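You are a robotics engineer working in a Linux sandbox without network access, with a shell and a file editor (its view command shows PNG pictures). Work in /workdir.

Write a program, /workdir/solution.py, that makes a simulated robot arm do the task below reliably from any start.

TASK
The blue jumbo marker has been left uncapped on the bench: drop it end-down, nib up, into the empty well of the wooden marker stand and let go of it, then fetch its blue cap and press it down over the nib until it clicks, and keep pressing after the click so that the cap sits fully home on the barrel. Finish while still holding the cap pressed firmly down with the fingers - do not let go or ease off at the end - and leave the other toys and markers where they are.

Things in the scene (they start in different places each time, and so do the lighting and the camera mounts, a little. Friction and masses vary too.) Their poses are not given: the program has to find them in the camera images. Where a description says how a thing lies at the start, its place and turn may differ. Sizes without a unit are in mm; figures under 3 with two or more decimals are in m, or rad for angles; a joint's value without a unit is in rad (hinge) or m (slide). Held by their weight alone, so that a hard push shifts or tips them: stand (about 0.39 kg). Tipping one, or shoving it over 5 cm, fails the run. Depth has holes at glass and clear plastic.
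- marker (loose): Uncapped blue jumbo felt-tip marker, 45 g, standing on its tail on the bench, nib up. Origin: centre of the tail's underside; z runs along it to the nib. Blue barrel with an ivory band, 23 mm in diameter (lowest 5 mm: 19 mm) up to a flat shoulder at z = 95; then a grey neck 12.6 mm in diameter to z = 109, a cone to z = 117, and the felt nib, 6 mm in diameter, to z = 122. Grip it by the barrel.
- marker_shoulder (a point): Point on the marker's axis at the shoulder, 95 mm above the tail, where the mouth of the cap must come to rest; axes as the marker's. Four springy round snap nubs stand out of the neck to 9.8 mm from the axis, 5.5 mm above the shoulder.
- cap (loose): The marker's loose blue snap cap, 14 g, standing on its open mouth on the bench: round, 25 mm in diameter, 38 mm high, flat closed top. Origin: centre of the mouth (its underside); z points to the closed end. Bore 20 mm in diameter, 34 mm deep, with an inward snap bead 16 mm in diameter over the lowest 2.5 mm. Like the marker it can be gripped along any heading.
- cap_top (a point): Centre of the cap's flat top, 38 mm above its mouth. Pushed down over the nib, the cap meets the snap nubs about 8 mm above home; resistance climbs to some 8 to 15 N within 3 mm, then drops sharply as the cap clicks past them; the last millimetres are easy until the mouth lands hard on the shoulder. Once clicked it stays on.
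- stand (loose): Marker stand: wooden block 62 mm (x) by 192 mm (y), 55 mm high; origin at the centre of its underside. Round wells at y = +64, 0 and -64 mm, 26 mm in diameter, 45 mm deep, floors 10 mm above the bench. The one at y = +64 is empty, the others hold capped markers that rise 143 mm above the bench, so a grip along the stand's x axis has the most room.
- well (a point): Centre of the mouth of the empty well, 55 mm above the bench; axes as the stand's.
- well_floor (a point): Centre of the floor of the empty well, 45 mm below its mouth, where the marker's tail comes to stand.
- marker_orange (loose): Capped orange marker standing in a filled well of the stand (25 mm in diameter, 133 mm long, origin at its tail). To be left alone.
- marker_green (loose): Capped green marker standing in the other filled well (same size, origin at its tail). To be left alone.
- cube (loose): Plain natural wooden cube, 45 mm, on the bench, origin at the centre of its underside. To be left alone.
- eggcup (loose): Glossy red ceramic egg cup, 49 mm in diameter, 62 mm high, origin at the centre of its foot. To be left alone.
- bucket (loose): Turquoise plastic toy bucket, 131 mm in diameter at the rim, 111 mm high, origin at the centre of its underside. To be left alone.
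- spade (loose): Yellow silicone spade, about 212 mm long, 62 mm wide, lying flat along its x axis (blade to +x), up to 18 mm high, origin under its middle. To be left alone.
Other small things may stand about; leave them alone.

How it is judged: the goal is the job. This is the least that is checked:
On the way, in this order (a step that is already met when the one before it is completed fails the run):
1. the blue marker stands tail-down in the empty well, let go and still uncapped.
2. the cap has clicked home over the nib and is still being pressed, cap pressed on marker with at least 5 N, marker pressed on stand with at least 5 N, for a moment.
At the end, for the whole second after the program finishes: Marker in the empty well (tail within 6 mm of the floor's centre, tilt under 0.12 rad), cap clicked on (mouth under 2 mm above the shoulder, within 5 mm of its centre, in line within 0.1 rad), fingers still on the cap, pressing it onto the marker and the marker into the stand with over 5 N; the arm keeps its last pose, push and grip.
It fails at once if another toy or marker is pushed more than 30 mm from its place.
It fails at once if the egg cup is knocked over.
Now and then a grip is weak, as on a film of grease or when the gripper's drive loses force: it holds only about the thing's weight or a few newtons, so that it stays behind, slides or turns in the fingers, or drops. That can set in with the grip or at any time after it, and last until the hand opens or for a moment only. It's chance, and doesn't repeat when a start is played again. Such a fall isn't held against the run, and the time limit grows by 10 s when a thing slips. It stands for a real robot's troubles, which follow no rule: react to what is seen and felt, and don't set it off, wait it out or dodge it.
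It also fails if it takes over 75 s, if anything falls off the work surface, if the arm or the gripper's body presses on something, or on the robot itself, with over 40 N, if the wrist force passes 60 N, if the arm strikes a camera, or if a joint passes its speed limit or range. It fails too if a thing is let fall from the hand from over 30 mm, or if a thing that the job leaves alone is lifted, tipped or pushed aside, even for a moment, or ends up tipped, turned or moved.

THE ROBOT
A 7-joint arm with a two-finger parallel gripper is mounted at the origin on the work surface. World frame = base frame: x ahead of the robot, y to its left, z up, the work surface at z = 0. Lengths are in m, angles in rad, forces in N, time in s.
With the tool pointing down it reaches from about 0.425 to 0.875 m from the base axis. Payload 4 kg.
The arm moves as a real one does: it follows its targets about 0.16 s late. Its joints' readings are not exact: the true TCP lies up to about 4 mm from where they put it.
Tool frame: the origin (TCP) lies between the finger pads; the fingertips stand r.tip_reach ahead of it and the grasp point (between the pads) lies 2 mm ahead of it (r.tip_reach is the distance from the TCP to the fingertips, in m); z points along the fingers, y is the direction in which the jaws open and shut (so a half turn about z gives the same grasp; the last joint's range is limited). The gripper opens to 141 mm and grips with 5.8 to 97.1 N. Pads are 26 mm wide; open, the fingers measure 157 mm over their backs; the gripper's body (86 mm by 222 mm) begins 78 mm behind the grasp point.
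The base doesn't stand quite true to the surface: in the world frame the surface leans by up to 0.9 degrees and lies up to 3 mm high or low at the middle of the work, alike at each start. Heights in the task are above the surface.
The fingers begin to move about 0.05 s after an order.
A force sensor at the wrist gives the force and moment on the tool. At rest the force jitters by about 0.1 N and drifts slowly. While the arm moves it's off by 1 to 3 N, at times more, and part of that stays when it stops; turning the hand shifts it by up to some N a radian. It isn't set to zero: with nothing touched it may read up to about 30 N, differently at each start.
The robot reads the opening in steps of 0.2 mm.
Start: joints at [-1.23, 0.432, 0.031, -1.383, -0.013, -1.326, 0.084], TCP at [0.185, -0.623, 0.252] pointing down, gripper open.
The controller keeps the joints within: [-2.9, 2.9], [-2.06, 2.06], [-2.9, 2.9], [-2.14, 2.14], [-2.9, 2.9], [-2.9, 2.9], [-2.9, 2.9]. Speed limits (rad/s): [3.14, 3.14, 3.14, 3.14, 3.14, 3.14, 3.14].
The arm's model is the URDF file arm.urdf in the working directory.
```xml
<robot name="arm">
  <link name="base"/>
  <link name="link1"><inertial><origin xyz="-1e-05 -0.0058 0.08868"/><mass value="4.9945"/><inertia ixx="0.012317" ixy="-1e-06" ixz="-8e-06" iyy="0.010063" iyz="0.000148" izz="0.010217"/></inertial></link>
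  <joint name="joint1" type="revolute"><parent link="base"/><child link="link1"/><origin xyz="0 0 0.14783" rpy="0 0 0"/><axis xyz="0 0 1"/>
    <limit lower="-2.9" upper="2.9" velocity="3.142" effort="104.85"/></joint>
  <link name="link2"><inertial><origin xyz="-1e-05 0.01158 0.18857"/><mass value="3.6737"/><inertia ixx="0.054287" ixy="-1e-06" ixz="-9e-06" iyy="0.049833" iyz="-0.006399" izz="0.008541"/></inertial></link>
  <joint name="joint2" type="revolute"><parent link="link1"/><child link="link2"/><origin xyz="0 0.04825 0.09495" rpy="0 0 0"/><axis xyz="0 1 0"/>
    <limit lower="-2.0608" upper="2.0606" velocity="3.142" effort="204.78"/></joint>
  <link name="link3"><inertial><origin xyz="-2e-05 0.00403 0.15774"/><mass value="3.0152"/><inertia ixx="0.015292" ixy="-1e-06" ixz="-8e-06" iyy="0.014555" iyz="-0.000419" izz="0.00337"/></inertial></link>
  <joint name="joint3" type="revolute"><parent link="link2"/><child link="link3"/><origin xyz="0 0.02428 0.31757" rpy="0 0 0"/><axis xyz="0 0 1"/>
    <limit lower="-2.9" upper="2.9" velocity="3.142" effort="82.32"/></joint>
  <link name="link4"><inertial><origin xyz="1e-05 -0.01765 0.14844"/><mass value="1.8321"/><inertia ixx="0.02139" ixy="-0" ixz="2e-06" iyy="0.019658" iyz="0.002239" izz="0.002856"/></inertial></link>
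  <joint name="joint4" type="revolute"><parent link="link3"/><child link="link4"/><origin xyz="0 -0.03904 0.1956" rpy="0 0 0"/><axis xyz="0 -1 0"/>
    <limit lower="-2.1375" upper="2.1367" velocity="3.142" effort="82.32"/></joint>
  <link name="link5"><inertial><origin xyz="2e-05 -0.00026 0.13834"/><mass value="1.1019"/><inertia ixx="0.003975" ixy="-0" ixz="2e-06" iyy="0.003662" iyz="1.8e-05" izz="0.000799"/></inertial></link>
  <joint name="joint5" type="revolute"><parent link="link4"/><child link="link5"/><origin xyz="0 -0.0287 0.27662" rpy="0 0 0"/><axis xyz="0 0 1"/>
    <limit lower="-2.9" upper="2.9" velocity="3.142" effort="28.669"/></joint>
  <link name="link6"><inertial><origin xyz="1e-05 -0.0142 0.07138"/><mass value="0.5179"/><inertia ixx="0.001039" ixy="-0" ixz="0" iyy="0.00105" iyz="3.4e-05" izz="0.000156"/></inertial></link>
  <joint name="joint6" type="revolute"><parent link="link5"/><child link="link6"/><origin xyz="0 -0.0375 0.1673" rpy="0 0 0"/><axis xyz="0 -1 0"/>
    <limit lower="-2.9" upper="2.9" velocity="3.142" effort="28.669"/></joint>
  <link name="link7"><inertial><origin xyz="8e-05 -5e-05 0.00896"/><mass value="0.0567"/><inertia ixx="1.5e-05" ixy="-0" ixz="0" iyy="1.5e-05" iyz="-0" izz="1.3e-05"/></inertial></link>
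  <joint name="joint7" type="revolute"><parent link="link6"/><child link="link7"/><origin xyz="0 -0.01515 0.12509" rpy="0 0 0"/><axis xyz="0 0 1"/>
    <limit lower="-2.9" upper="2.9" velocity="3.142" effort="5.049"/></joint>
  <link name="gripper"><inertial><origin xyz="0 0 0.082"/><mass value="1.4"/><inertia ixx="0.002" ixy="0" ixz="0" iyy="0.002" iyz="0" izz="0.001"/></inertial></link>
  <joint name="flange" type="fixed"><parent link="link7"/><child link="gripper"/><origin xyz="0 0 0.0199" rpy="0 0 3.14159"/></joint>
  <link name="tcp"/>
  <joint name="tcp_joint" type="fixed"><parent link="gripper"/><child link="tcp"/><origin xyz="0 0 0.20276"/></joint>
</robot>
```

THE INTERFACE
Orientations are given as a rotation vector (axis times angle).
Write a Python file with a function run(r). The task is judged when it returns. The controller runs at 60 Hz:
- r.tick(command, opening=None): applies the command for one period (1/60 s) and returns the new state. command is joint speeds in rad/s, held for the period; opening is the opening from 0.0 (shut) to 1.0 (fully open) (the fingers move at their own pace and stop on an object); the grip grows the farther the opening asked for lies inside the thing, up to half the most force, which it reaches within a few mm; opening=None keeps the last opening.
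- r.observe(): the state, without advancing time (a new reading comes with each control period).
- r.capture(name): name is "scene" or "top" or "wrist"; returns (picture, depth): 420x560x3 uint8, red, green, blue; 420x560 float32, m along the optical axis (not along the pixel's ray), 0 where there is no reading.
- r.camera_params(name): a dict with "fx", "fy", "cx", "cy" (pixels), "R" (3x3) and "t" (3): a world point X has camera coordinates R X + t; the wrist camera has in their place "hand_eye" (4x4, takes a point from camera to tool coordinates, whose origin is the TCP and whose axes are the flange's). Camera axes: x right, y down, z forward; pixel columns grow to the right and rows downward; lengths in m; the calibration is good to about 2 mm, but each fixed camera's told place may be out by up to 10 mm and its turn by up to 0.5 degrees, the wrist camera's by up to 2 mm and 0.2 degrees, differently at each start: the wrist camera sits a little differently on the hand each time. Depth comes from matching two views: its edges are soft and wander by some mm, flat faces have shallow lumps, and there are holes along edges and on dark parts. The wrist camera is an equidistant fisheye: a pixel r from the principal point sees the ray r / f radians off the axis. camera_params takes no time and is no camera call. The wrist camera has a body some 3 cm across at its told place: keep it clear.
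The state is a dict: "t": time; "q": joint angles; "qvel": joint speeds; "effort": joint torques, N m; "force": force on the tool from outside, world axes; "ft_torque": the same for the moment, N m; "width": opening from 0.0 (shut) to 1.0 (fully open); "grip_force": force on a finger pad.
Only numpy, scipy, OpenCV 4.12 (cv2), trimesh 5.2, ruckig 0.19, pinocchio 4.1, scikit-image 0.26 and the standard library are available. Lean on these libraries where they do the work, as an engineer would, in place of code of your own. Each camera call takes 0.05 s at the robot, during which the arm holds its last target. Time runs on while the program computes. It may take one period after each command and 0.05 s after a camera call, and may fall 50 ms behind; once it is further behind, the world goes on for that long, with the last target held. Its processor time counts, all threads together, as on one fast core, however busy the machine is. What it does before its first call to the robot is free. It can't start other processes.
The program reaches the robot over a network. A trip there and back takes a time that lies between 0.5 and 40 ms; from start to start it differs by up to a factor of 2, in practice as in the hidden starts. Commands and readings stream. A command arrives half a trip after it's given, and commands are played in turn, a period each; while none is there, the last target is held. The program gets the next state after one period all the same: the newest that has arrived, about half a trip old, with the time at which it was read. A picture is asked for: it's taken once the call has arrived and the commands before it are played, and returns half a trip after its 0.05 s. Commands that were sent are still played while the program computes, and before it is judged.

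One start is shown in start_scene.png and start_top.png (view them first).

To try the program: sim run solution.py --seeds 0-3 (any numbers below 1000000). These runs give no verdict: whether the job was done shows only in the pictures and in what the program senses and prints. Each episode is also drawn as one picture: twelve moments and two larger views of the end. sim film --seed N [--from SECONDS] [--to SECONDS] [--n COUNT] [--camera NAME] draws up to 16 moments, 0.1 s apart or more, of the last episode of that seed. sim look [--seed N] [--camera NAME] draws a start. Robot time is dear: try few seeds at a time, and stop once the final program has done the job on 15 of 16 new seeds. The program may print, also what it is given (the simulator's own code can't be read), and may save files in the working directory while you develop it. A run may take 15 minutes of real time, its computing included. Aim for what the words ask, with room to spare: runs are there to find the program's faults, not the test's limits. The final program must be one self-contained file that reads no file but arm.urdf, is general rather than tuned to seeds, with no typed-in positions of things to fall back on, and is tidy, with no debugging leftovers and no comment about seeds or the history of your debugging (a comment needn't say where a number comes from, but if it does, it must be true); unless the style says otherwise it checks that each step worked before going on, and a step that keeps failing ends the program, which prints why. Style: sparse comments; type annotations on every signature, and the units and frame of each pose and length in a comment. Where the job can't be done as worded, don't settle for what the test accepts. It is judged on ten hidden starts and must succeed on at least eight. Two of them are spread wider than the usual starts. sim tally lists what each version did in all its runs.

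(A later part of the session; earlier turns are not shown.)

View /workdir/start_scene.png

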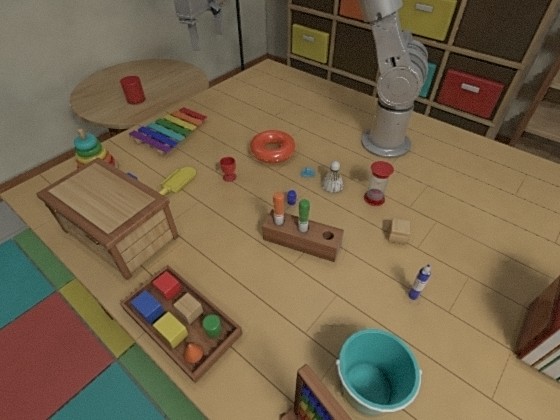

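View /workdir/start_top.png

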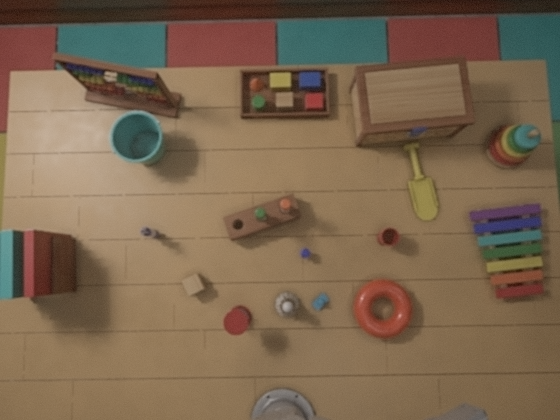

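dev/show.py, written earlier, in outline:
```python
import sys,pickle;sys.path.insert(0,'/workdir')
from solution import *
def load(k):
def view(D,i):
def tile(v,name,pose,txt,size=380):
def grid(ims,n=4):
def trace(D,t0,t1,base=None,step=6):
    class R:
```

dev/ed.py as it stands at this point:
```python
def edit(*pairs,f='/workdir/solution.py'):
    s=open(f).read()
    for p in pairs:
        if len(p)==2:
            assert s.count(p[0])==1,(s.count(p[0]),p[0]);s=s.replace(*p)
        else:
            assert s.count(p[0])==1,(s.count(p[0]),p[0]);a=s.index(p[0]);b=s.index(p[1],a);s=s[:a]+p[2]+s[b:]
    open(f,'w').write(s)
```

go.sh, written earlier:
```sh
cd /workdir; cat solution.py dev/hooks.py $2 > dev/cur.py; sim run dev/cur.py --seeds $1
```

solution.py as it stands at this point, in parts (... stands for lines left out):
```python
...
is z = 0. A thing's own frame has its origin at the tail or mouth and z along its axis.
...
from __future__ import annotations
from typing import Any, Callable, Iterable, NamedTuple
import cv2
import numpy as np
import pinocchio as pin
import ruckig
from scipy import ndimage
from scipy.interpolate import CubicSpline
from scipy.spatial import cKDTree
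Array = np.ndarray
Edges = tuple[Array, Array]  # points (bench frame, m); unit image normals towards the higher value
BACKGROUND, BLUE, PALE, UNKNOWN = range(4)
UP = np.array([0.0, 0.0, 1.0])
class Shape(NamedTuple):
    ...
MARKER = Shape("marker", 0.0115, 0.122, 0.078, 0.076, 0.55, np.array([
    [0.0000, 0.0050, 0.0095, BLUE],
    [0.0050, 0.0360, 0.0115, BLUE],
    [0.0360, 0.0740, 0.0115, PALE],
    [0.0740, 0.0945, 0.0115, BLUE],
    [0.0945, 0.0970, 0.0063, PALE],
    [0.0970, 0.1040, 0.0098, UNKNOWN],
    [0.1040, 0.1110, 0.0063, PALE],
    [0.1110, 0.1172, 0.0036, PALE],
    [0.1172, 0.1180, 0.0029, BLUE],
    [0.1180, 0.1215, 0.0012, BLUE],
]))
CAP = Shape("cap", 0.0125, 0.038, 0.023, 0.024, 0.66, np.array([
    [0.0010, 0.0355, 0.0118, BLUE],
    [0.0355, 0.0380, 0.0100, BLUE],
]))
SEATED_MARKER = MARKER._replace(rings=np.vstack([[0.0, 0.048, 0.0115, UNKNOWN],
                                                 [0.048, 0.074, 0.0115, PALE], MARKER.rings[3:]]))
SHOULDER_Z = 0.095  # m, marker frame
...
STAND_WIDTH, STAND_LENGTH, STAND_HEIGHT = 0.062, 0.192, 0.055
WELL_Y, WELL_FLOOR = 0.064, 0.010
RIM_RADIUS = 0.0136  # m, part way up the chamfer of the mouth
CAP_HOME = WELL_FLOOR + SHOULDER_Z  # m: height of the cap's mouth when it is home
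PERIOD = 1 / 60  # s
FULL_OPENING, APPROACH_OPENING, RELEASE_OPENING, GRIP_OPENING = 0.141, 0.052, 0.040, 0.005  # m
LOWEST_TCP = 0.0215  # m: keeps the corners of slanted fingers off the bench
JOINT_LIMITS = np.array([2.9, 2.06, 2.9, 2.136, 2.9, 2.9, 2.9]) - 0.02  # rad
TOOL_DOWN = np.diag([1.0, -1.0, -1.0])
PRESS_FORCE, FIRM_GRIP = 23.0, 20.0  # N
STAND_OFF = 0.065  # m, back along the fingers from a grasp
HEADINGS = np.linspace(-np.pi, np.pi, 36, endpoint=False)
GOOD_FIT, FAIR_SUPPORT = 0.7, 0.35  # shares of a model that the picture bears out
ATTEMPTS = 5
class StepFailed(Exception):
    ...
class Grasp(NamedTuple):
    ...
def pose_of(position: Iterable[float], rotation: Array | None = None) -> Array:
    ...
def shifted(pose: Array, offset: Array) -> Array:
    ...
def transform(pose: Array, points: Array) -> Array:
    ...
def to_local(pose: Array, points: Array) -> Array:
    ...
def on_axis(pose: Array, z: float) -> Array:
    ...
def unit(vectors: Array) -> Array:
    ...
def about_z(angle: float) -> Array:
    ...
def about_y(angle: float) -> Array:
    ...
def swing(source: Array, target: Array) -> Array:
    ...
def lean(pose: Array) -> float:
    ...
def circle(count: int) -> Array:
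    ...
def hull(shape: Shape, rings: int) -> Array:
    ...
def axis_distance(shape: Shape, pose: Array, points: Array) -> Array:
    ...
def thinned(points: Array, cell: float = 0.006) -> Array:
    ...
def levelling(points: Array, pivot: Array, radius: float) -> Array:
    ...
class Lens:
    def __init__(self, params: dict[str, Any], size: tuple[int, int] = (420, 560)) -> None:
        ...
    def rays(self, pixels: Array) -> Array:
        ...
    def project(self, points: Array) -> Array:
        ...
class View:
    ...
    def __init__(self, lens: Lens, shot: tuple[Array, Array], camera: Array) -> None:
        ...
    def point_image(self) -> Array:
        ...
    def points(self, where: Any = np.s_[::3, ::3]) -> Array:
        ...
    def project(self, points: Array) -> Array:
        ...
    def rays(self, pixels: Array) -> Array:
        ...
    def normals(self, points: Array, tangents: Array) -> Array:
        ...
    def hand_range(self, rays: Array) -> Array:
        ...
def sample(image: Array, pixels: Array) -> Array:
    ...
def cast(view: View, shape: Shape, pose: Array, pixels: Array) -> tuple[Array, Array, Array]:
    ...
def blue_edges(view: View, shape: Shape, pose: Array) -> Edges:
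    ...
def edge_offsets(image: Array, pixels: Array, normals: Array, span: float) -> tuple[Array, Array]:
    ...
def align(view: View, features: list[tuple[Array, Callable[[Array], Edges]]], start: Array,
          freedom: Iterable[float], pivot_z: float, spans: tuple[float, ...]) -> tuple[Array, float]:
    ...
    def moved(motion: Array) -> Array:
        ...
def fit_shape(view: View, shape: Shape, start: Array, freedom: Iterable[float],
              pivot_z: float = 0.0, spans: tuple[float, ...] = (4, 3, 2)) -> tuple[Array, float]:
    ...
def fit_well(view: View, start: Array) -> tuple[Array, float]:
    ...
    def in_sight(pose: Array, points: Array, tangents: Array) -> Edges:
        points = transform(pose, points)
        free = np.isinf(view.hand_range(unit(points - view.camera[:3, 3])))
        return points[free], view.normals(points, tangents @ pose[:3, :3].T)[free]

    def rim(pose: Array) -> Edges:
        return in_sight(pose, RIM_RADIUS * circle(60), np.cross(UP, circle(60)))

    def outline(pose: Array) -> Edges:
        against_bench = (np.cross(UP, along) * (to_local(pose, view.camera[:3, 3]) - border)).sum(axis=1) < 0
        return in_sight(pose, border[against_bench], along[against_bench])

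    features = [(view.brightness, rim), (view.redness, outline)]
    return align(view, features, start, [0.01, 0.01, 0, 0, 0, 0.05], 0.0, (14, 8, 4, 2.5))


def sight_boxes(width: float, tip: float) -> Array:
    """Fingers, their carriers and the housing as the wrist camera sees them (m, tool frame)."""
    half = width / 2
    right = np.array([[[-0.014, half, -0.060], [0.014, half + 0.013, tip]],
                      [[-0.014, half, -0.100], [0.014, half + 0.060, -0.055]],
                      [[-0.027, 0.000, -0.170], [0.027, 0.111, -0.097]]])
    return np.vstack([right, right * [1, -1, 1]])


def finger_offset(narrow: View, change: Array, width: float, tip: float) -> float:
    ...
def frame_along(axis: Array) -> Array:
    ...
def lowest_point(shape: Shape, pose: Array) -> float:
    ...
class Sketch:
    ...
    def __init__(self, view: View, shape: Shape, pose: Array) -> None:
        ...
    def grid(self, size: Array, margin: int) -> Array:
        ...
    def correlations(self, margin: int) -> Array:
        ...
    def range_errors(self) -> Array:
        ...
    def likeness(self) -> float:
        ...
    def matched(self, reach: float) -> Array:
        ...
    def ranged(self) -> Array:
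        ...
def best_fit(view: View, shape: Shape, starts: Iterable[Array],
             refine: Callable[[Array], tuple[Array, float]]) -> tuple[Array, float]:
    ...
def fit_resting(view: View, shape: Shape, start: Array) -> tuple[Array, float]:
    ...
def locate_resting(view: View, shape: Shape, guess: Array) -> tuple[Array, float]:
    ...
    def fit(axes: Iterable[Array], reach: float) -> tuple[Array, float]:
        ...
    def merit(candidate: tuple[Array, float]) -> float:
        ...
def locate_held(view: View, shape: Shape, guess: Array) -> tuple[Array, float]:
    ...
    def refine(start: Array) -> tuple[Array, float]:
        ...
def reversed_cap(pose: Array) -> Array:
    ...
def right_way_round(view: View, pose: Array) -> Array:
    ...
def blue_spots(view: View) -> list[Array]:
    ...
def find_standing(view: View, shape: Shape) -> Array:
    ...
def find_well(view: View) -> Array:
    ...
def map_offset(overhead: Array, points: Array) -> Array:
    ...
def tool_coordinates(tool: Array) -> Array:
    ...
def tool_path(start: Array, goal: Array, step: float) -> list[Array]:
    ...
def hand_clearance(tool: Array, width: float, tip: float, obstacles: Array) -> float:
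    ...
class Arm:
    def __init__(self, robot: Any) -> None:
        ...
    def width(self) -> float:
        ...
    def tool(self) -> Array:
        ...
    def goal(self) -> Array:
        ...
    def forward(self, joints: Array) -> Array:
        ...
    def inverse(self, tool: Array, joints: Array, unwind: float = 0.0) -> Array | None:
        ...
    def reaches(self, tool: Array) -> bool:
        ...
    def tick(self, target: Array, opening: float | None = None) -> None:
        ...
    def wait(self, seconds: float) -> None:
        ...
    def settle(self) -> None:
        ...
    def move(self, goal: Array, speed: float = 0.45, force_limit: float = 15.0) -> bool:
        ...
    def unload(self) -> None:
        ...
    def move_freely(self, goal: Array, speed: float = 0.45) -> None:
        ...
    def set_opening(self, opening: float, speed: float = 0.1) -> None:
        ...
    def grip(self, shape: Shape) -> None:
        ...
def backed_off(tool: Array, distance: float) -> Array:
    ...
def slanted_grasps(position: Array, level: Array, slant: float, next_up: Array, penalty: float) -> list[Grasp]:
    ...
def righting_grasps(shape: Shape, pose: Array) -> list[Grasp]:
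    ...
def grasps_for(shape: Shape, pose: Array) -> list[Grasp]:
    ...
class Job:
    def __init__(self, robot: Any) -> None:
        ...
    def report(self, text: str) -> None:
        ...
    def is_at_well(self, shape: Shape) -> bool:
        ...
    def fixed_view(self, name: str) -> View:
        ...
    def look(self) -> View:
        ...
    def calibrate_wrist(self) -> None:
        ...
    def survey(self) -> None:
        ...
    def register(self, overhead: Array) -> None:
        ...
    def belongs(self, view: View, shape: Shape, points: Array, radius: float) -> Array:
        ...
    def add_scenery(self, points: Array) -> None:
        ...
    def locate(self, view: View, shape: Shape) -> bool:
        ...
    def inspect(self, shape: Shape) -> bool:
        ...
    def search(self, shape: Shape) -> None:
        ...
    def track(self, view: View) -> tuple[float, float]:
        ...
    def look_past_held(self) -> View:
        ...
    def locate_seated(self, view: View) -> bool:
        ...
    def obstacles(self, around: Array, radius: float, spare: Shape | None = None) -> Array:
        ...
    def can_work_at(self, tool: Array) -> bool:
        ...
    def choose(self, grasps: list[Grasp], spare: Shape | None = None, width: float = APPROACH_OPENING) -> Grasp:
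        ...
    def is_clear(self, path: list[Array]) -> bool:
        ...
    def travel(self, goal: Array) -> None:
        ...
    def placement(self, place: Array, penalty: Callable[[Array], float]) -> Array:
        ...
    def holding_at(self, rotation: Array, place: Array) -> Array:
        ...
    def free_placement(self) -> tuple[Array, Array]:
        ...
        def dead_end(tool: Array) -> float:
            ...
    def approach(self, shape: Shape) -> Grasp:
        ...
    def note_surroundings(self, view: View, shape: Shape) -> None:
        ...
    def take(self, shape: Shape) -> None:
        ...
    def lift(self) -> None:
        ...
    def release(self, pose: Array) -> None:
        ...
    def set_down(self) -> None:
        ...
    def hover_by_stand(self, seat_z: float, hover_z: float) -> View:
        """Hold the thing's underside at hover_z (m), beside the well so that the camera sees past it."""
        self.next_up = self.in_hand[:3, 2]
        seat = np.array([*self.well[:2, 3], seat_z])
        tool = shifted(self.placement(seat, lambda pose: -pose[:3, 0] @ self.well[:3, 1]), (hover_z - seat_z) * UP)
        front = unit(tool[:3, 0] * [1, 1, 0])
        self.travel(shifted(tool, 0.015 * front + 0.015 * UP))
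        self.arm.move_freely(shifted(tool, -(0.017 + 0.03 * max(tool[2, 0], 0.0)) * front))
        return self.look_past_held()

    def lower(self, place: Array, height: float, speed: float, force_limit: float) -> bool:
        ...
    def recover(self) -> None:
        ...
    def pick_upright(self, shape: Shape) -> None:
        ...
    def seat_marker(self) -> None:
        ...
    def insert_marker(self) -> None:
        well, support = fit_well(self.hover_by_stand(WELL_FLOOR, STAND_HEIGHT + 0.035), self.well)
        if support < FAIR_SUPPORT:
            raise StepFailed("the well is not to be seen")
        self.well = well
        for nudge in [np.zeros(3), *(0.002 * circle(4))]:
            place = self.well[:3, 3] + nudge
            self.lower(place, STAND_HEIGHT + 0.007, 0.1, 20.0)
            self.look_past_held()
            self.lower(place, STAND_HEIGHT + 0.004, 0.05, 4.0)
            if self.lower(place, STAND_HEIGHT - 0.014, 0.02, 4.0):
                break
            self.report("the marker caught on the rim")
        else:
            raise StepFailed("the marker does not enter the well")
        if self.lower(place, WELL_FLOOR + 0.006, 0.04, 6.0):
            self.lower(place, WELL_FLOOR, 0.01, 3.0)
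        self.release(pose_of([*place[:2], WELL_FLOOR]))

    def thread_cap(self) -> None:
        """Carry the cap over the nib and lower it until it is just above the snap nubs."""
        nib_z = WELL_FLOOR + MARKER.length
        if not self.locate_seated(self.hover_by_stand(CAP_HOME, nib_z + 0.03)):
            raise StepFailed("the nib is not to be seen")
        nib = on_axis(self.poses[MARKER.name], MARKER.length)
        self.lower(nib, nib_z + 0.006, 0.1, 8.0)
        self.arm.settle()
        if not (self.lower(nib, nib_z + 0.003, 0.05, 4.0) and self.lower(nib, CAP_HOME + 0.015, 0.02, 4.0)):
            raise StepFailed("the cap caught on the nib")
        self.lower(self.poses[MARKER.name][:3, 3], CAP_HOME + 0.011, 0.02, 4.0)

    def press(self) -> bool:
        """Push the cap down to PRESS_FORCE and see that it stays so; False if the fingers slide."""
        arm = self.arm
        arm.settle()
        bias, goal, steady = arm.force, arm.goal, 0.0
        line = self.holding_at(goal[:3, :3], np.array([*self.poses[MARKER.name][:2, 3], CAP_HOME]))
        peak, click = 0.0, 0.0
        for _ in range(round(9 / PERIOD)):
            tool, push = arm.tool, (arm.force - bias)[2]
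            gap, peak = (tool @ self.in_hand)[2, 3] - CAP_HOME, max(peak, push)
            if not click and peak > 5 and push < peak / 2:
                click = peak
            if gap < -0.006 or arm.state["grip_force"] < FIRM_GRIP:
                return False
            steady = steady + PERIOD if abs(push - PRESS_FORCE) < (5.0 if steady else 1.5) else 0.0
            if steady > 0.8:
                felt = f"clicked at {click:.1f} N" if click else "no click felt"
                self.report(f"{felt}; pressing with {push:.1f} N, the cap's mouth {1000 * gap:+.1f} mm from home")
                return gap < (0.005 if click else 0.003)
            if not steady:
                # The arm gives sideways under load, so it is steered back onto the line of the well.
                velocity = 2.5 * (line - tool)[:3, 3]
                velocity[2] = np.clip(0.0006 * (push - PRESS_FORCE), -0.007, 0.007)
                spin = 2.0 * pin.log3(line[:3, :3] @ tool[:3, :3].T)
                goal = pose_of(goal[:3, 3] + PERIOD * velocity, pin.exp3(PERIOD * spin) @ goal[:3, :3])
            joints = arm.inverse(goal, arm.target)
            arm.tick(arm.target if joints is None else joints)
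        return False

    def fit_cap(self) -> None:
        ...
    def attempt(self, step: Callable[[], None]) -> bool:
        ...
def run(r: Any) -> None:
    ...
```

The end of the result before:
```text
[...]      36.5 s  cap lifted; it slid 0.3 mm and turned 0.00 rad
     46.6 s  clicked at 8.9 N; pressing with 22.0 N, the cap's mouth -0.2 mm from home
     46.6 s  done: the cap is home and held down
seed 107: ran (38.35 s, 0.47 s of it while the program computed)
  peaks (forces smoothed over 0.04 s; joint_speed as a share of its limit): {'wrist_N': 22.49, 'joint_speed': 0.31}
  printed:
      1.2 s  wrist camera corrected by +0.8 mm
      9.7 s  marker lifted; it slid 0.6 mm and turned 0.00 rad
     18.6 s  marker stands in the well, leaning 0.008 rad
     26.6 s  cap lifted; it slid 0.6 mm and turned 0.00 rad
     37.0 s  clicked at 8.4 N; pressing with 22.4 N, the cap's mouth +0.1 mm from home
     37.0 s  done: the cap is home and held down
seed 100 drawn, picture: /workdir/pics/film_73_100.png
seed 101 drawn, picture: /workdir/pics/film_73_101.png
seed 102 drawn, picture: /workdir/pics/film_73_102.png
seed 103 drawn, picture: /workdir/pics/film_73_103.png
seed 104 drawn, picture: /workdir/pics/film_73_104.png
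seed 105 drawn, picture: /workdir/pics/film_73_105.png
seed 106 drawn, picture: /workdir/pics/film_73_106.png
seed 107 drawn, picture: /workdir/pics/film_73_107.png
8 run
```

```bash
cd /workdir; sim film --seed 103 --from 13 --to 24 --n 12 --camera wrist; rm data/r*.pkl; printf 'TMAX=20\nVERBOSE=2\n' > dev/x.py; sh dev/go.sh 103 dev/x.py | tee o.txt; k=$(awk '/saved/{print $2}' o.txt); python dev/show.py $k; printf "from show import *\ntrace(load($k),14,18,None,6)" > dev/t9.py; python dev/t9.py
```

View /workdir/m.png

```text
picture: /workdir/pics/part_1_103.png
seed 103: ran (21.44 s, 0.41 s of it while the program computed)
  peaks (forces smoothed over 0.04 s; joint_speed as a share of its limit): {'wrist_N': 6.3, 'joint_speed': 0.58}
  printed:
      1.2 s  wrist camera corrected by +0.6 mm
              well [532.3  16.7] [0.9 2.7] 0.74
      4.3 s     choose [ 3.  0. -0.] pen 0.0 room 81
      5.7 s     #4 locate marker [555.5 168.7   0. ] [  0.   0. 100.] True q0.71 q0.93 q0.81
      5.7 s     choose [ 3.1  0.  -0. ] pen 0.0 room 62
      9.4 s     #5 track marker [555.2 168.7  10.7] [  0.5  -0.4 100. ] hand[-0.2 -0.3 79. ] [0.2 0.6] q0.84
      9.4 s  marker lifted; it slid 1.2 mm and turned 0.01 rad
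      9.4 s     choose [108.2   0.2  -0.3] pen -1.0 room 17
     13.3 s     #6 track marker [537.8   3.1  90.4] [  0.4  -0.2 100. ] hand[-0.  -0.2 79.5] [0.  0.5] q0.89
              well [535.7  16.9] [3.4 0.2] 0.83
     14.3 s     #7 track marker [536.3  15.4  62.3] [ -0.1   0.  100. ] hand[-0.1 -0.2 79.5] [0.  0.6] q0.87
     19.0 s     #8 seated marker [535.6  16.2  10. ] [  0.1   0.9 100. ] True q0.94
     19.0 s  marker stands in the well, leaning 0.009 rad
     19.1 s     choose [131.1   8.5   1.5] pen 1.5 room 105
    ening / FULL_OPENING)
                                     ^^^^^^^^^^^^^^^^^^^^^^^^^^^^^^^^^^^^^^^^^^^^^^^^^^^^
      File "/workdir/dev/cur.py", line 1297, in tick
        if _D['log'] and _D['log'][-1]['t']>TMAX: raise TimeoutError
                                                  ^^^^^^^^^^^^^^^^^^
    TimeoutError
    
    saved 78453
seed 103 drawn, picture: /workdir/pics/film_74_103.png
1 run
14.01 [536.14  16.94 145.92] [0. 0. 0.] 22.3 48.5
14.11 [536.3   15.27 145.35] [ 0.3  -2.13  0.21] 22.1 48.5
14.21 [536.2   14.77 145.16] [ 0.34 -2.07  0.42] 22.1 48.5
14.38 [536.21  15.45 145.03] [ 0.12 -2.08  0.75] 22.1 48.5
14.47 [536.17  16.3  144.91] [ 0.38 -2.04  0.67] 22.1 48.5
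14.57 [536.09  16.2  143.83] [ 0.82 -2.34  0.62] 22.1 48.5
14.68 [535.67  16.07 142.24] [ 0.78 -2.09  0.44] 22.1 48.5
14.78 [535.71  16.44 141.34] [ 0.52 -1.89  0.77] 22.1 48.5
14.88 [535.69  16.43 139.79] [ 0.53 -2.06  0.42] 22.1 48.5
14.97 [535.69  16.59 137.93] [ 0.79 -2.43  0.6 ] 22.1 48.5
15.07 [535.65  16.79 135.89] [ 0.56 -2.07  0.58] 22.1 48.5
15.18 [535.66  16.86 133.92] [ 0.33 -1.7   0.97] 22.1 48.5
15.28 [535.62  16.87 131.89] [ 0.02 -1.94  0.65] 22.1 48.5
15.38 [535.8   16.65 130.33] [-0.53 -2.18  5.68] 22.1 48.5
15.47 [535.63  16.51 127.94] [ 0.12 -2.34  1.21] 22.3 48.5
15.57 [535.66  16.48 125.89] [-0.19 -2.04  0.94] 22.3 48.5
15.68 [535.58  16.49 124.26] [ 0.45 -2.35  1.07] 22.3 48.5
15.78 [535.7   16.52 123.2 ] [ 0.97 -2.53  1.13] 22.3 48.5
15.88 [535.7   16.54 120.58] [ 0.47 -2.02  1.04] 22.3 48.5
15.97 [535.63  16.51 116.91] [ 0.75 -2.62  0.59] 22.3 48.5
16.07 [535.65  16.52 113.02] [ 0.2  -2.37  0.48] 22.3 48.5
16.18 [535.65  16.59 109.05] [ 0.11 -2.16  0.58] 22.3 48.5
16.27 [535.62  16.62 105.07] [ 0.66 -2.28  0.99] 22.3 48.5
16.38 [535.6   16.65 101.3 ] [ 0.43 -2.44  0.96] 22.3 48.5
16.48 [535.57  16.59  99.3 ] [ 0.5  -2.5   0.83] 22.3 48.5
16.57 [535.62  16.66  98.28] [ 0.41 -2.72  1.14] 22.3 48.5
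16.68 [535.63  16.66  97.3 ] [ 0.44 -2.27  1.16] 22.3 48.5
16.77 [535.61  16.65  96.29] [ 0.47 -2.68  0.95] 22.3 48.5
16.88 [535.62  16.66  95.28] [-0.06 -2.43  0.85] 22.3 48.5
16.98 [535.62  16.68  94.27] [ 0.36 -2.31  0.79] 22.3 48.5
17.07 [535.61  16.69  93.3 ] [ 0.33 -2.44  0.72] 22.3 48.5
17.18 [535.65  16.9   92.78] [ 0.52 -2.48  1.22] 23.8 0.0
17.27 [535.71  17.54  92.66] [ 0.72 -2.18  1.19] 26.0 0.0
17.38 [535.62  18.48  92.6 ] [ 0.55 -2.16  1.08] 26.2 0.0
17.48 [535.64  18.25  92.59] [ 0.42 -1.74  0.87] 31.4 0.0
17.57 [535.66  18.16  92.58] [ 0.55 -1.7   1.18] 38.6 0.0
17.68 [535.62  18.57  92.58] [ 0.28 -0.86  1.14] 39.9 0.0
17.77 [535.65  18.01  92.6 ] [ 0.67 -1.64  1.42] 39.9 0.0
17.88 [535.19  17.56  92.84] [ 0.69 -1.34 -0.99] 40.1 0.0
17.98 [531.79  16.44 102.02] [-0.55 -2.78 -0.13] 40.1 0.0
```

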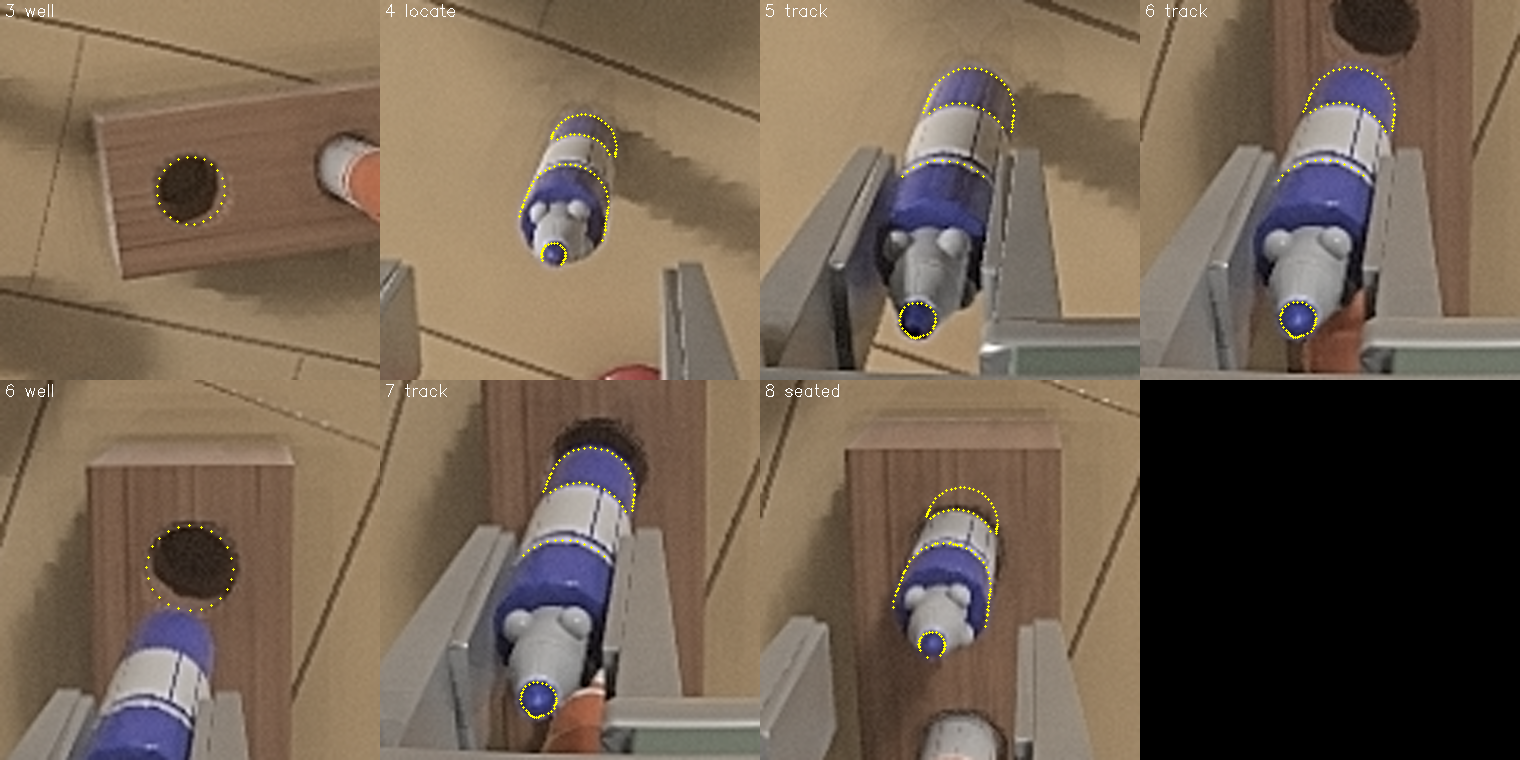

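```bash
cd /workdir; cat > dev/t10.py <<'E'
from show import *
D=load(78453);W=[m[3] for m in D['marks'] if m[0]=='well'][-1];ims=[]
for i in (6,7,8):
    v=view(D,i)
    g=np.dstack([*np.mgrid[-280:280,-280:280]*.00014,np.zeros((560,560))]);px=v.project(transform(W,g)).astype(np.float32)
    im=cv2.remap(v.rgb[...,::-1].copy(),px,None,cv2.INTER_CUBIC);im=cv2.convertScaleAbs(im,alpha=1.6)
    for q in circle(24):cv2.circle(im,tuple((280+q[:2]*92.9).round().astype(int)),1,(0,255,255))
    for k in range(60,500,20):
        for q in((k,59),(k,501),(509,k)):cv2.circle(im,q,1,(0,255,255))
    ims.append(im);q,s=fit_well(v,W);print(i,to_local(W,q[:3,3])*1e3,s)
    P=to_local(W,v.points(np.s_[:,:]));P=P[(abs(P[:,0])<.026)&(P[:,1]>.018)&(P[:,1]<.027)];print(np.median(P[:,2]))
grid(ims,3)
E
python dev/t10.py
```

View /workdir/m.png

View /workdir/pics/part_1_103.png

```text
6 [0.07 0.39 0.  ] 0.6916666666666667
-0.00023897462116263118
7 [0.01 0.94 0.  ] 0.6964285714285714
0.21025102376824173
8 [ -3.14 -10.71   0.  ] 0.44761904761904764
0.22330075352864992
```

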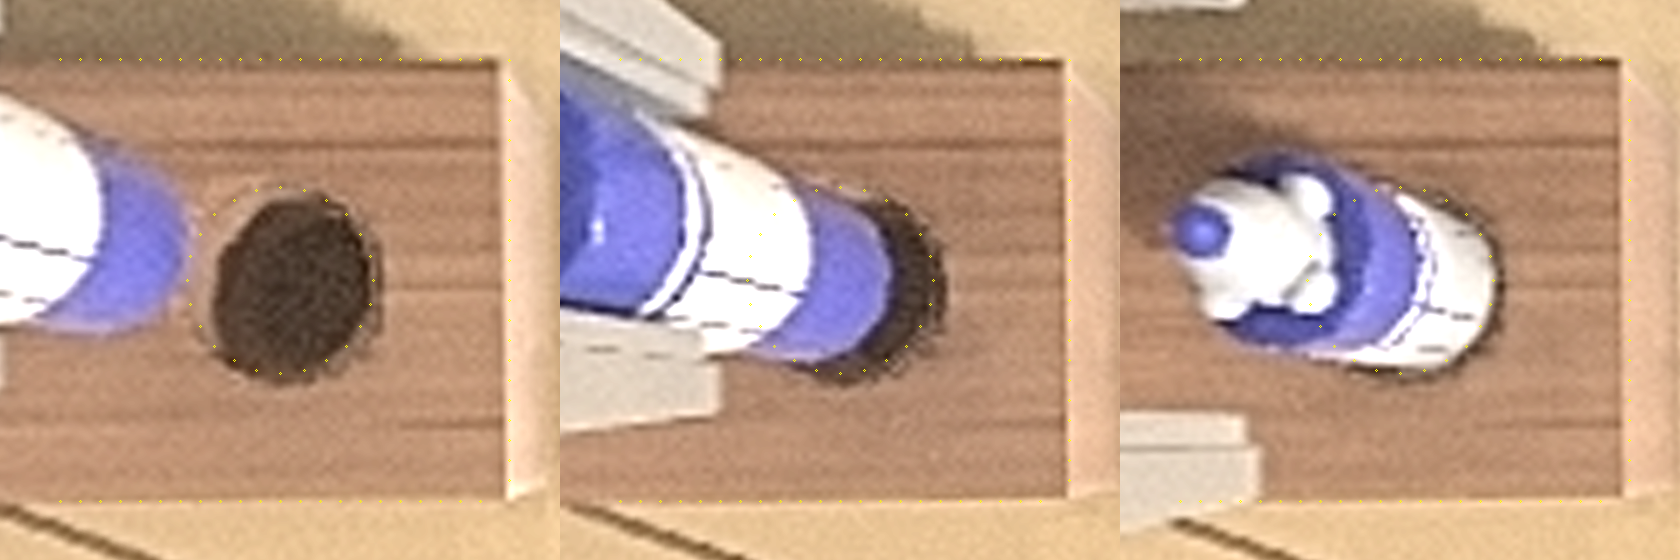

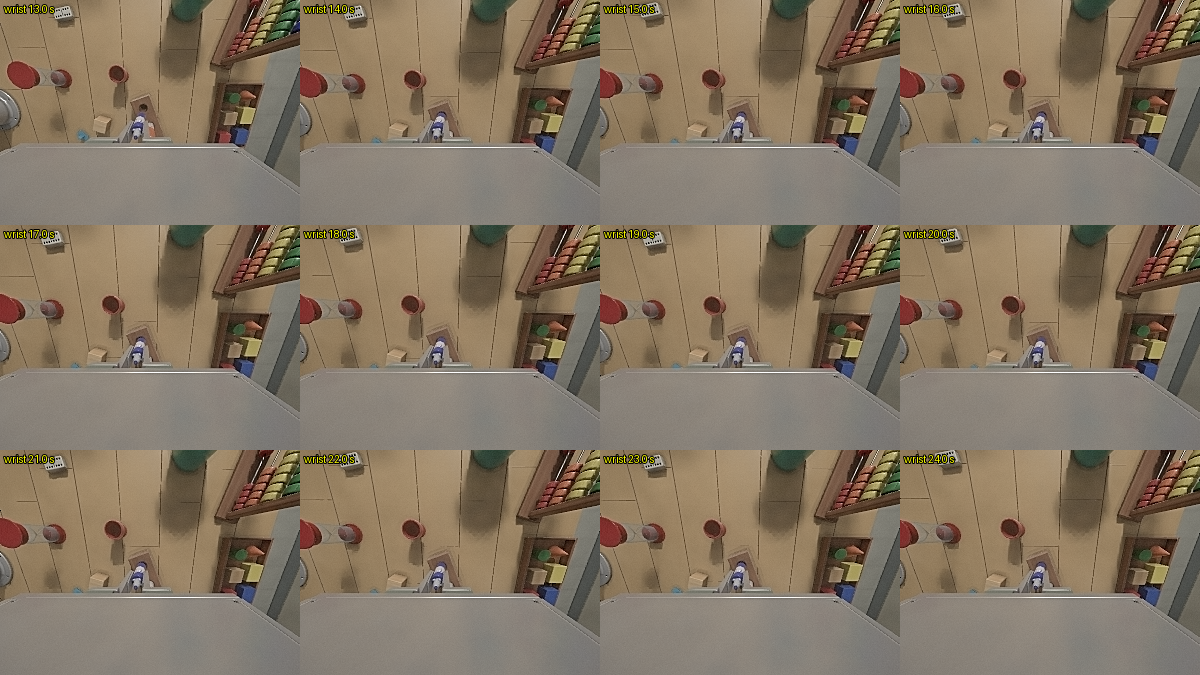

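```bash
cd /workdir; cat > dev/e11.py <<'E'
from ed import edit
edit(
('    def outline(pose: Array)','def sight_boxes','''    def against_bench(pose: Array) -> Array:
        return (np.cross(UP, along) * (to_local(pose, view.camera[:3, 3]) - border)).sum(axis=1) < 0

    def outline(pose: Array) -> Edges:
        return in_sight(pose, border[against_bench(pose)], along[against_bench(pose)])

    def crease(pose: Array) -> Edges:
        """Borders with a side face in view, which may be lighter or darker than the top."""
        points, normals = in_sight(pose, border[~against_bench(pose)], along[~against_bench(pose)])
        rise, fall = (edge_offsets(view.brightness, view.project(points), way * normals, 2.0)[1] for way in (1, -1))
        return points, normals * np.where(rise > fall, 1, -1)[:, None]

    features = [(view.brightness, rim), (view.redness, outline)]
    rough, support = align(view, features, start, [0.01, 0.01, 0, 0, 0, 0.05], 0.0, (14, 8, 4, 2.5))
    features = [(0.5 * view.brightness, rim), (view.redness, outline), (3 * view.brightness, crease)]
    return align(view, features, rough, [0.001, 0.001, 0, 0, 0, 0.01], 0.0, (2.5, 2))[0], support


'''),
('lambda pose: -pose[:3, 0] @ self.well[:3, 1]), (hover_z - seat_z) * UP)','lambda pose: -8 * pose[:3, 0] @ self.well[:3, 1]), (hover_z - seat_z) * UP)'),
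('''        for nudge in''','''        if self.lower(place, WELL_FLOOR + 0.006''','''        place = well[:3, 3]
        self.lower(place, STAND_HEIGHT + 0.007, 0.1, 8.0)
        self.look_past_held()
        self.lower(place, STAND_HEIGHT + 0.004, 0.05, 4.0)
        bias = self.arm.force
        if not self.lower(place, STAND_HEIGHT - 0.016, 0.02, 4.0):
            self.report("the marker touched the rim")
            place = self.feel_for_well(bias)
'''),
('''    def thread_cap''','''    def feel_for_well(self, bias: Array) -> Array:
        """Spiral the marker lightly over the rim until it sinks in; returns where its tail is then."""
        arm = self.arm
        centre = self.holding_at(arm.goal[:3, :3], np.r_[self.well[:2, 3], (arm.goal @ self.in_hand)[2, 3]])
        goal = arm.goal
        for time in np.arange(0, 5, PERIOD):
            force = arm.force - bias
            if (arm.tool @ self.in_hand)[2, 3] < STAND_HEIGHT - 0.011 or np.hypot(*force[:2]) > 6:
                break
            velocity = 15 * ((centre - goal)[:3, 3] + (0.0008 + 0.0007 * time) * about_z(5 * time)[:, 0])
            velocity[2] = np.clip(0.002 * (force[2] - 3.5), -0.008, 0.008)
            if force[2] < 1.0:
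                velocity[:2] = 0.0
            goal = shifted(goal, PERIOD * velocity)
            arm.step_to(goal)
        arm.unload()
        tail = (self.look_past_held().tool @ self.in_hand)[:3, 3]
        if tail[2] > STAND_HEIGHT - 0.008:
            raise StepFailed("the marker does not enter the well")
        return tail

    def thread_cap'''),
('''            joints = arm.inverse(goal, arm.target)
            arm.tick(arm.target if joints is None else joints)
''','''            arm.step_to(goal)
'''),
('''    def wait(''','''    def step_to(self, tool: Array) -> None:
        joints = self.inverse(tool, self.target)
        self.tick(self.target if joints is None else joints)

    def wait('''),
)
E
python dev/e11.py; python dev/t10.py | head -1; cat > dev/x.py <<'E'
TMAX=26
_fw2=fit_well;_n=[0]
def fit_well(v,s):
    p,q=_fw2(v,s);_n[0]+=1
    a=_D['log'][0]['force'][0]*3
    return (shifted(p,.0028*about_z(a)[:,0]) if _n[0]==2 else p),q
E
sh dev/go.sh 103,25,34 dev/x.py | grep -v '\^\|File\|Timeout' | tee o.txt;  k=$(awk '/saved/{print $2;exit}' o.txt);printf "from show import *\ntrace(load($k),15,21,None,10)" > dev/t9.py; python dev/t9.py
```

```text
6 [-0.15 -0.72  0.  ] 0.6916666666666667
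seed 103: ran (27.43 s, 0.42 s of it while the program computed)
  peaks (forces smoothed over 0.04 s; joint_speed as a share of its limit): {'wrist_N': 12.68, 'joint_speed': 0.58}
  printed:
      1.2 s  wrist camera corrected by +0.6 mm
              well [532.4  15.4] [0.8 0.9] 0.74
      5.7 s     #4 locate marker [555.4 168.7   0. ] [  0.   0. 100.] True q0.73 q0.88 q0.80
      9.4 s     #5 track marker [555.2 168.7  10.6] [  0.4  -0.4 100. ] hand[-0.1 -0.3 79.2] [0.1 0.6] q0.85
      9.4 s  marker lifted; it slid 1.4 mm and turned 0.01 rad
     13.4 s     #6 track marker [538.4   1.8  90.6] [  0.1  -0.2 100. ] hand[-0.  -0.2 79.6] [0.  0.5] q0.90
              well [535.8  16.4] [3.3 0.9] 0.72
     14.4 s     #7 track marker [533.1  14.3  62.1] [ -0.1  -0.  100. ] hand[-0.1 -0.2 79.8] [0.  0.4] q0.88
     15.7 s  the marker touched the rim
     19.5 s     #8 track marker [531.2  16.7  43. ] [  0.   -0.5 100. ] hand[ 0.3 -0.1 80.4] [-0.5  0.2] q0.86
     22.9 s     #9 seated marker [532.5  15.2  10. ] [ -0.4   1.2 100. ] True q0.93
     22.9 s  marker stands in the well, leaning 0.012 rad
    ening / FULL_OPENING)
    
    saved 13017
seed 25: ran (27.43 s, 0.44 s of it while the program computed)
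  peaks (forces smoothed over 0.04 s; joint_speed as a share of its limit): {'wrist_N': 12.4, 'joint_speed': 0.57}
  printed:
      1.2 s  wrist camera corrected by +2.8 mm
              well [571.7 -60.7] [2.8 2.1] 0.87
      5.4 s     #4 locate marker [510.7   5.5   0. ] [  0.   0. 100.] True q0.73 q0.93 q0.79
      9.1 s     #5 track marker [510.4   5.4  11.6] [  0.3  -0.2 100. ] hand[ 0.2 -0.1 78. ] [0.2 0.2] q0.81
      9.1 s  marker lifted; it slid 0.4 mm and turned 0.00 rad
     12.3 s     #6 track marker [560.6 -74.   89.6] [ -0.2  -0.2 100. ] hand[ 0.2 -0.2 78.5] [0.2 0.4] q0.89
              well [572.2 -61.8] [ 0.4 -1.1] 0.9
     13.4 s     #7 track marker [571.8 -58.3  62. ] [ -0.3  -0.1 100. ] hand[ 0.3 -0.2 78.7] [-0.1  0.4] q0.88
     14.6 s  the marker touched the rim
     18.6 s     #8 track marker [570.8 -56.9  42.9] [  0.7   0.3 100. ] hand[-0.  -0.3 79. ] [0.4 0.4] q0.89
     22.0 s     #9 seated marker [570.8 -58.2  10. ] [ -0.2   2.1 100. ] True q0.91
     22.0 s  marker stands in the well, leaning 0.021 rad
     25.2 s     #10 locate cap [427.7 230.1   0. ] [  0.   0. 100.] True q0.98
    ening / FULL_OPENING)
    
    saved 27836
seed 34: ran (27.44 s, 0.42 s of it while the program computed)
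  peaks (forces smoothed over 0.04 s; joint_speed as a share of its limit): {'wrist_N': 12.87, 'joint_speed': 0.35}
  printed:
      1.2 s  wrist camera corrected by +1.8 mm
              well [568.1  72.5] [-1.4  0.6] 0.97
      6.0 s     #4 locate marker [382.2 281.3   0. ] [  0.   0. 100.] True q0.86 q0.92 q0.80
      9.7 s     #5 track marker [382.1 281.4  10.9] [  0.1  -0.  100. ] hand[ 0.4 -0.3 78.8] [-0.   0.2] q0.84
      9.7 s  marker lifted; it slid 1.0 mm and turned 0.00 rad
     13.0 s     #6 track marker [565.8  56.2  90.8] [ -0.5   0.2 100. ] hand[ 0.4 -0.2 79.2] [ 0.1 -0. ] q0.88
              well [570.4  73.5] [2.3 0.9] 0.7
     13.9 s     #7 track marker [572.4  74.9  62. ] [ -0.2  -0.1 100. ] hand[ 0.7  0.1 79.5] [-0.3 -0.3] q0.79
     15.2 s  the marker touched the rim
     20.6 s     #8 track marker [574.   72.7  49.4] [  0.4  -0.4 100. ] hand[ 0.9  0.  79.6] [-0.6 -0.3] q0.81
     20.6 s  seat_marker: the marker does not enter the well
     24.1 s     #9 track marker [556.3 222.2  29.2] [  0.2   0.4 100. ] hand[ 0.4 -0.1 79.2] [ 0.1 -0.1] q0.86
    ening / FULL_OPENING)
    
    saved 59999
seed 25 drawn, picture: /workdir/pics/film_77_25.png
seed 34 drawn, picture: /workdir/pics/film_77_34.png
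seed 103 drawn, picture: /workdir/pics/film_77_103.png
3 run
15.01 [533.01  15.19 138.56] [0. 0. 0.] 22.1 48.5
15.18 [533.04  15.46 135.25] [-0.65  0.32  0.7 ] 22.1 48.5
15.34 [533.03  15.46 131.91] [-0.47  0.1   0.18] 22.1 48.5
15.51 [533.49  15.25 130.33] [-2.78 -0.35 13.65] 22.3 48.6
15.68 [533.56  15.21 130.24] [-3.1  -0.34 13.38] 22.3 48.6
15.84 [533.51  15.23 130.28] [-1.87  0.02 12.6 ] 22.3 48.6
16.01 [533.29  15.48 130.44] [-0.39 -0.64  9.36] 22.3 48.6
16.18 [533.23  15.63 130.54] [-0.29 -0.39  8.26] 22.3 48.6
16.34 [532.82  15.68 131.02] [-0.36 -0.32  0.26] 22.3 48.5
16.51 [532.2   16.04 132.59] [ 0.09 -0.12  0.68] 22.1 48.5
16.68 [532.18  16.24 133.04] [ 0.01 -0.36  0.55] 22.1 48.5
16.84 [532.16  16.35 133.03] [ 0.15 -0.42  0.61] 22.1 48.5
17.01 [532.36  16.49 132.62] [-0.85 -0.32  0.37] 22.1 48.5
17.18 [532.31  16.49 131.9 ] [-0.38 -0.52  0.47] 22.1 48.5
17.34 [532.32  16.34 130.83] [-0.22 -0.09  3.73] 22.1 48.5
17.51 [532.43  16.26 130.59] [-0.3  -0.05 10.43] 22.3 48.5
17.68 [532.41  16.22 130.58] [-0.2   0.03 10.52] 22.3 48.5
17.84 [532.58  15.64 130.55] [-0.31  1.5   9.85] 22.3 48.5
18.01 [532.29  14.57 130.64] [0.46 1.42 6.07] 22.3 48.5
18.18 [532.13  13.96 131.61] [-0.46  0.23  0.75] 22.1 48.5
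18.34 [533.39  14.13 131.93] [-0.16 -0.09  0.23] 22.1 48.5
18.51 [533.45  14.12 131.07] [-0.15 -0.18  0.54] 22.1 48.5
18.68 [533.65  14.13 130.54] [-0.49  0.02  2.74] 22.1 48.5
18.84 [535.    15.8  129.14] [ 0.06 -0.02  1.21] 22.3 48.5
19.01 [532.38  16.57 127.33] [0.08 0.05 0.37] 22.1 48.5
19.18 [531.51  16.19 126.84] [0.69 0.11 0.79] 22.1 48.5
19.34 [531.33  16.15 126.66] [0.39 0.25 0.83] 22.1 48.5
19.57 [531.34  16.14 126.67] [0.27 0.06 0.87] 22.1 48.5
19.73 [531.41  16.19 126.61] [-0.47  0.23  0.66] 22.1 48.5
19.9 [532.29  17.07 123.14] [ 0.1  -0.43  1.21] 22.1 48.5
20.07 [531.99  16.99 115.53] [-0.03 -0.28  0.52] 22.1 48.5
20.23 [531.85  16.93 108.12] [-0.18 -0.36  0.25] 22.1 48.5
20.4 [531.71  16.9  101.83] [ 0.98 -0.4   0.09] 22.1 48.5
20.57 [531.71  16.82  99.57] [ 0.26 -0.48  0.29] 22.1 48.5
20.73 [531.72  16.94  97.91] [ 0.4  -0.33  0.53] 22.1 48.5
20.9 [531.74  16.94  96.24] [ 0.02 -0.32  0.67] 22.1 48.5
```

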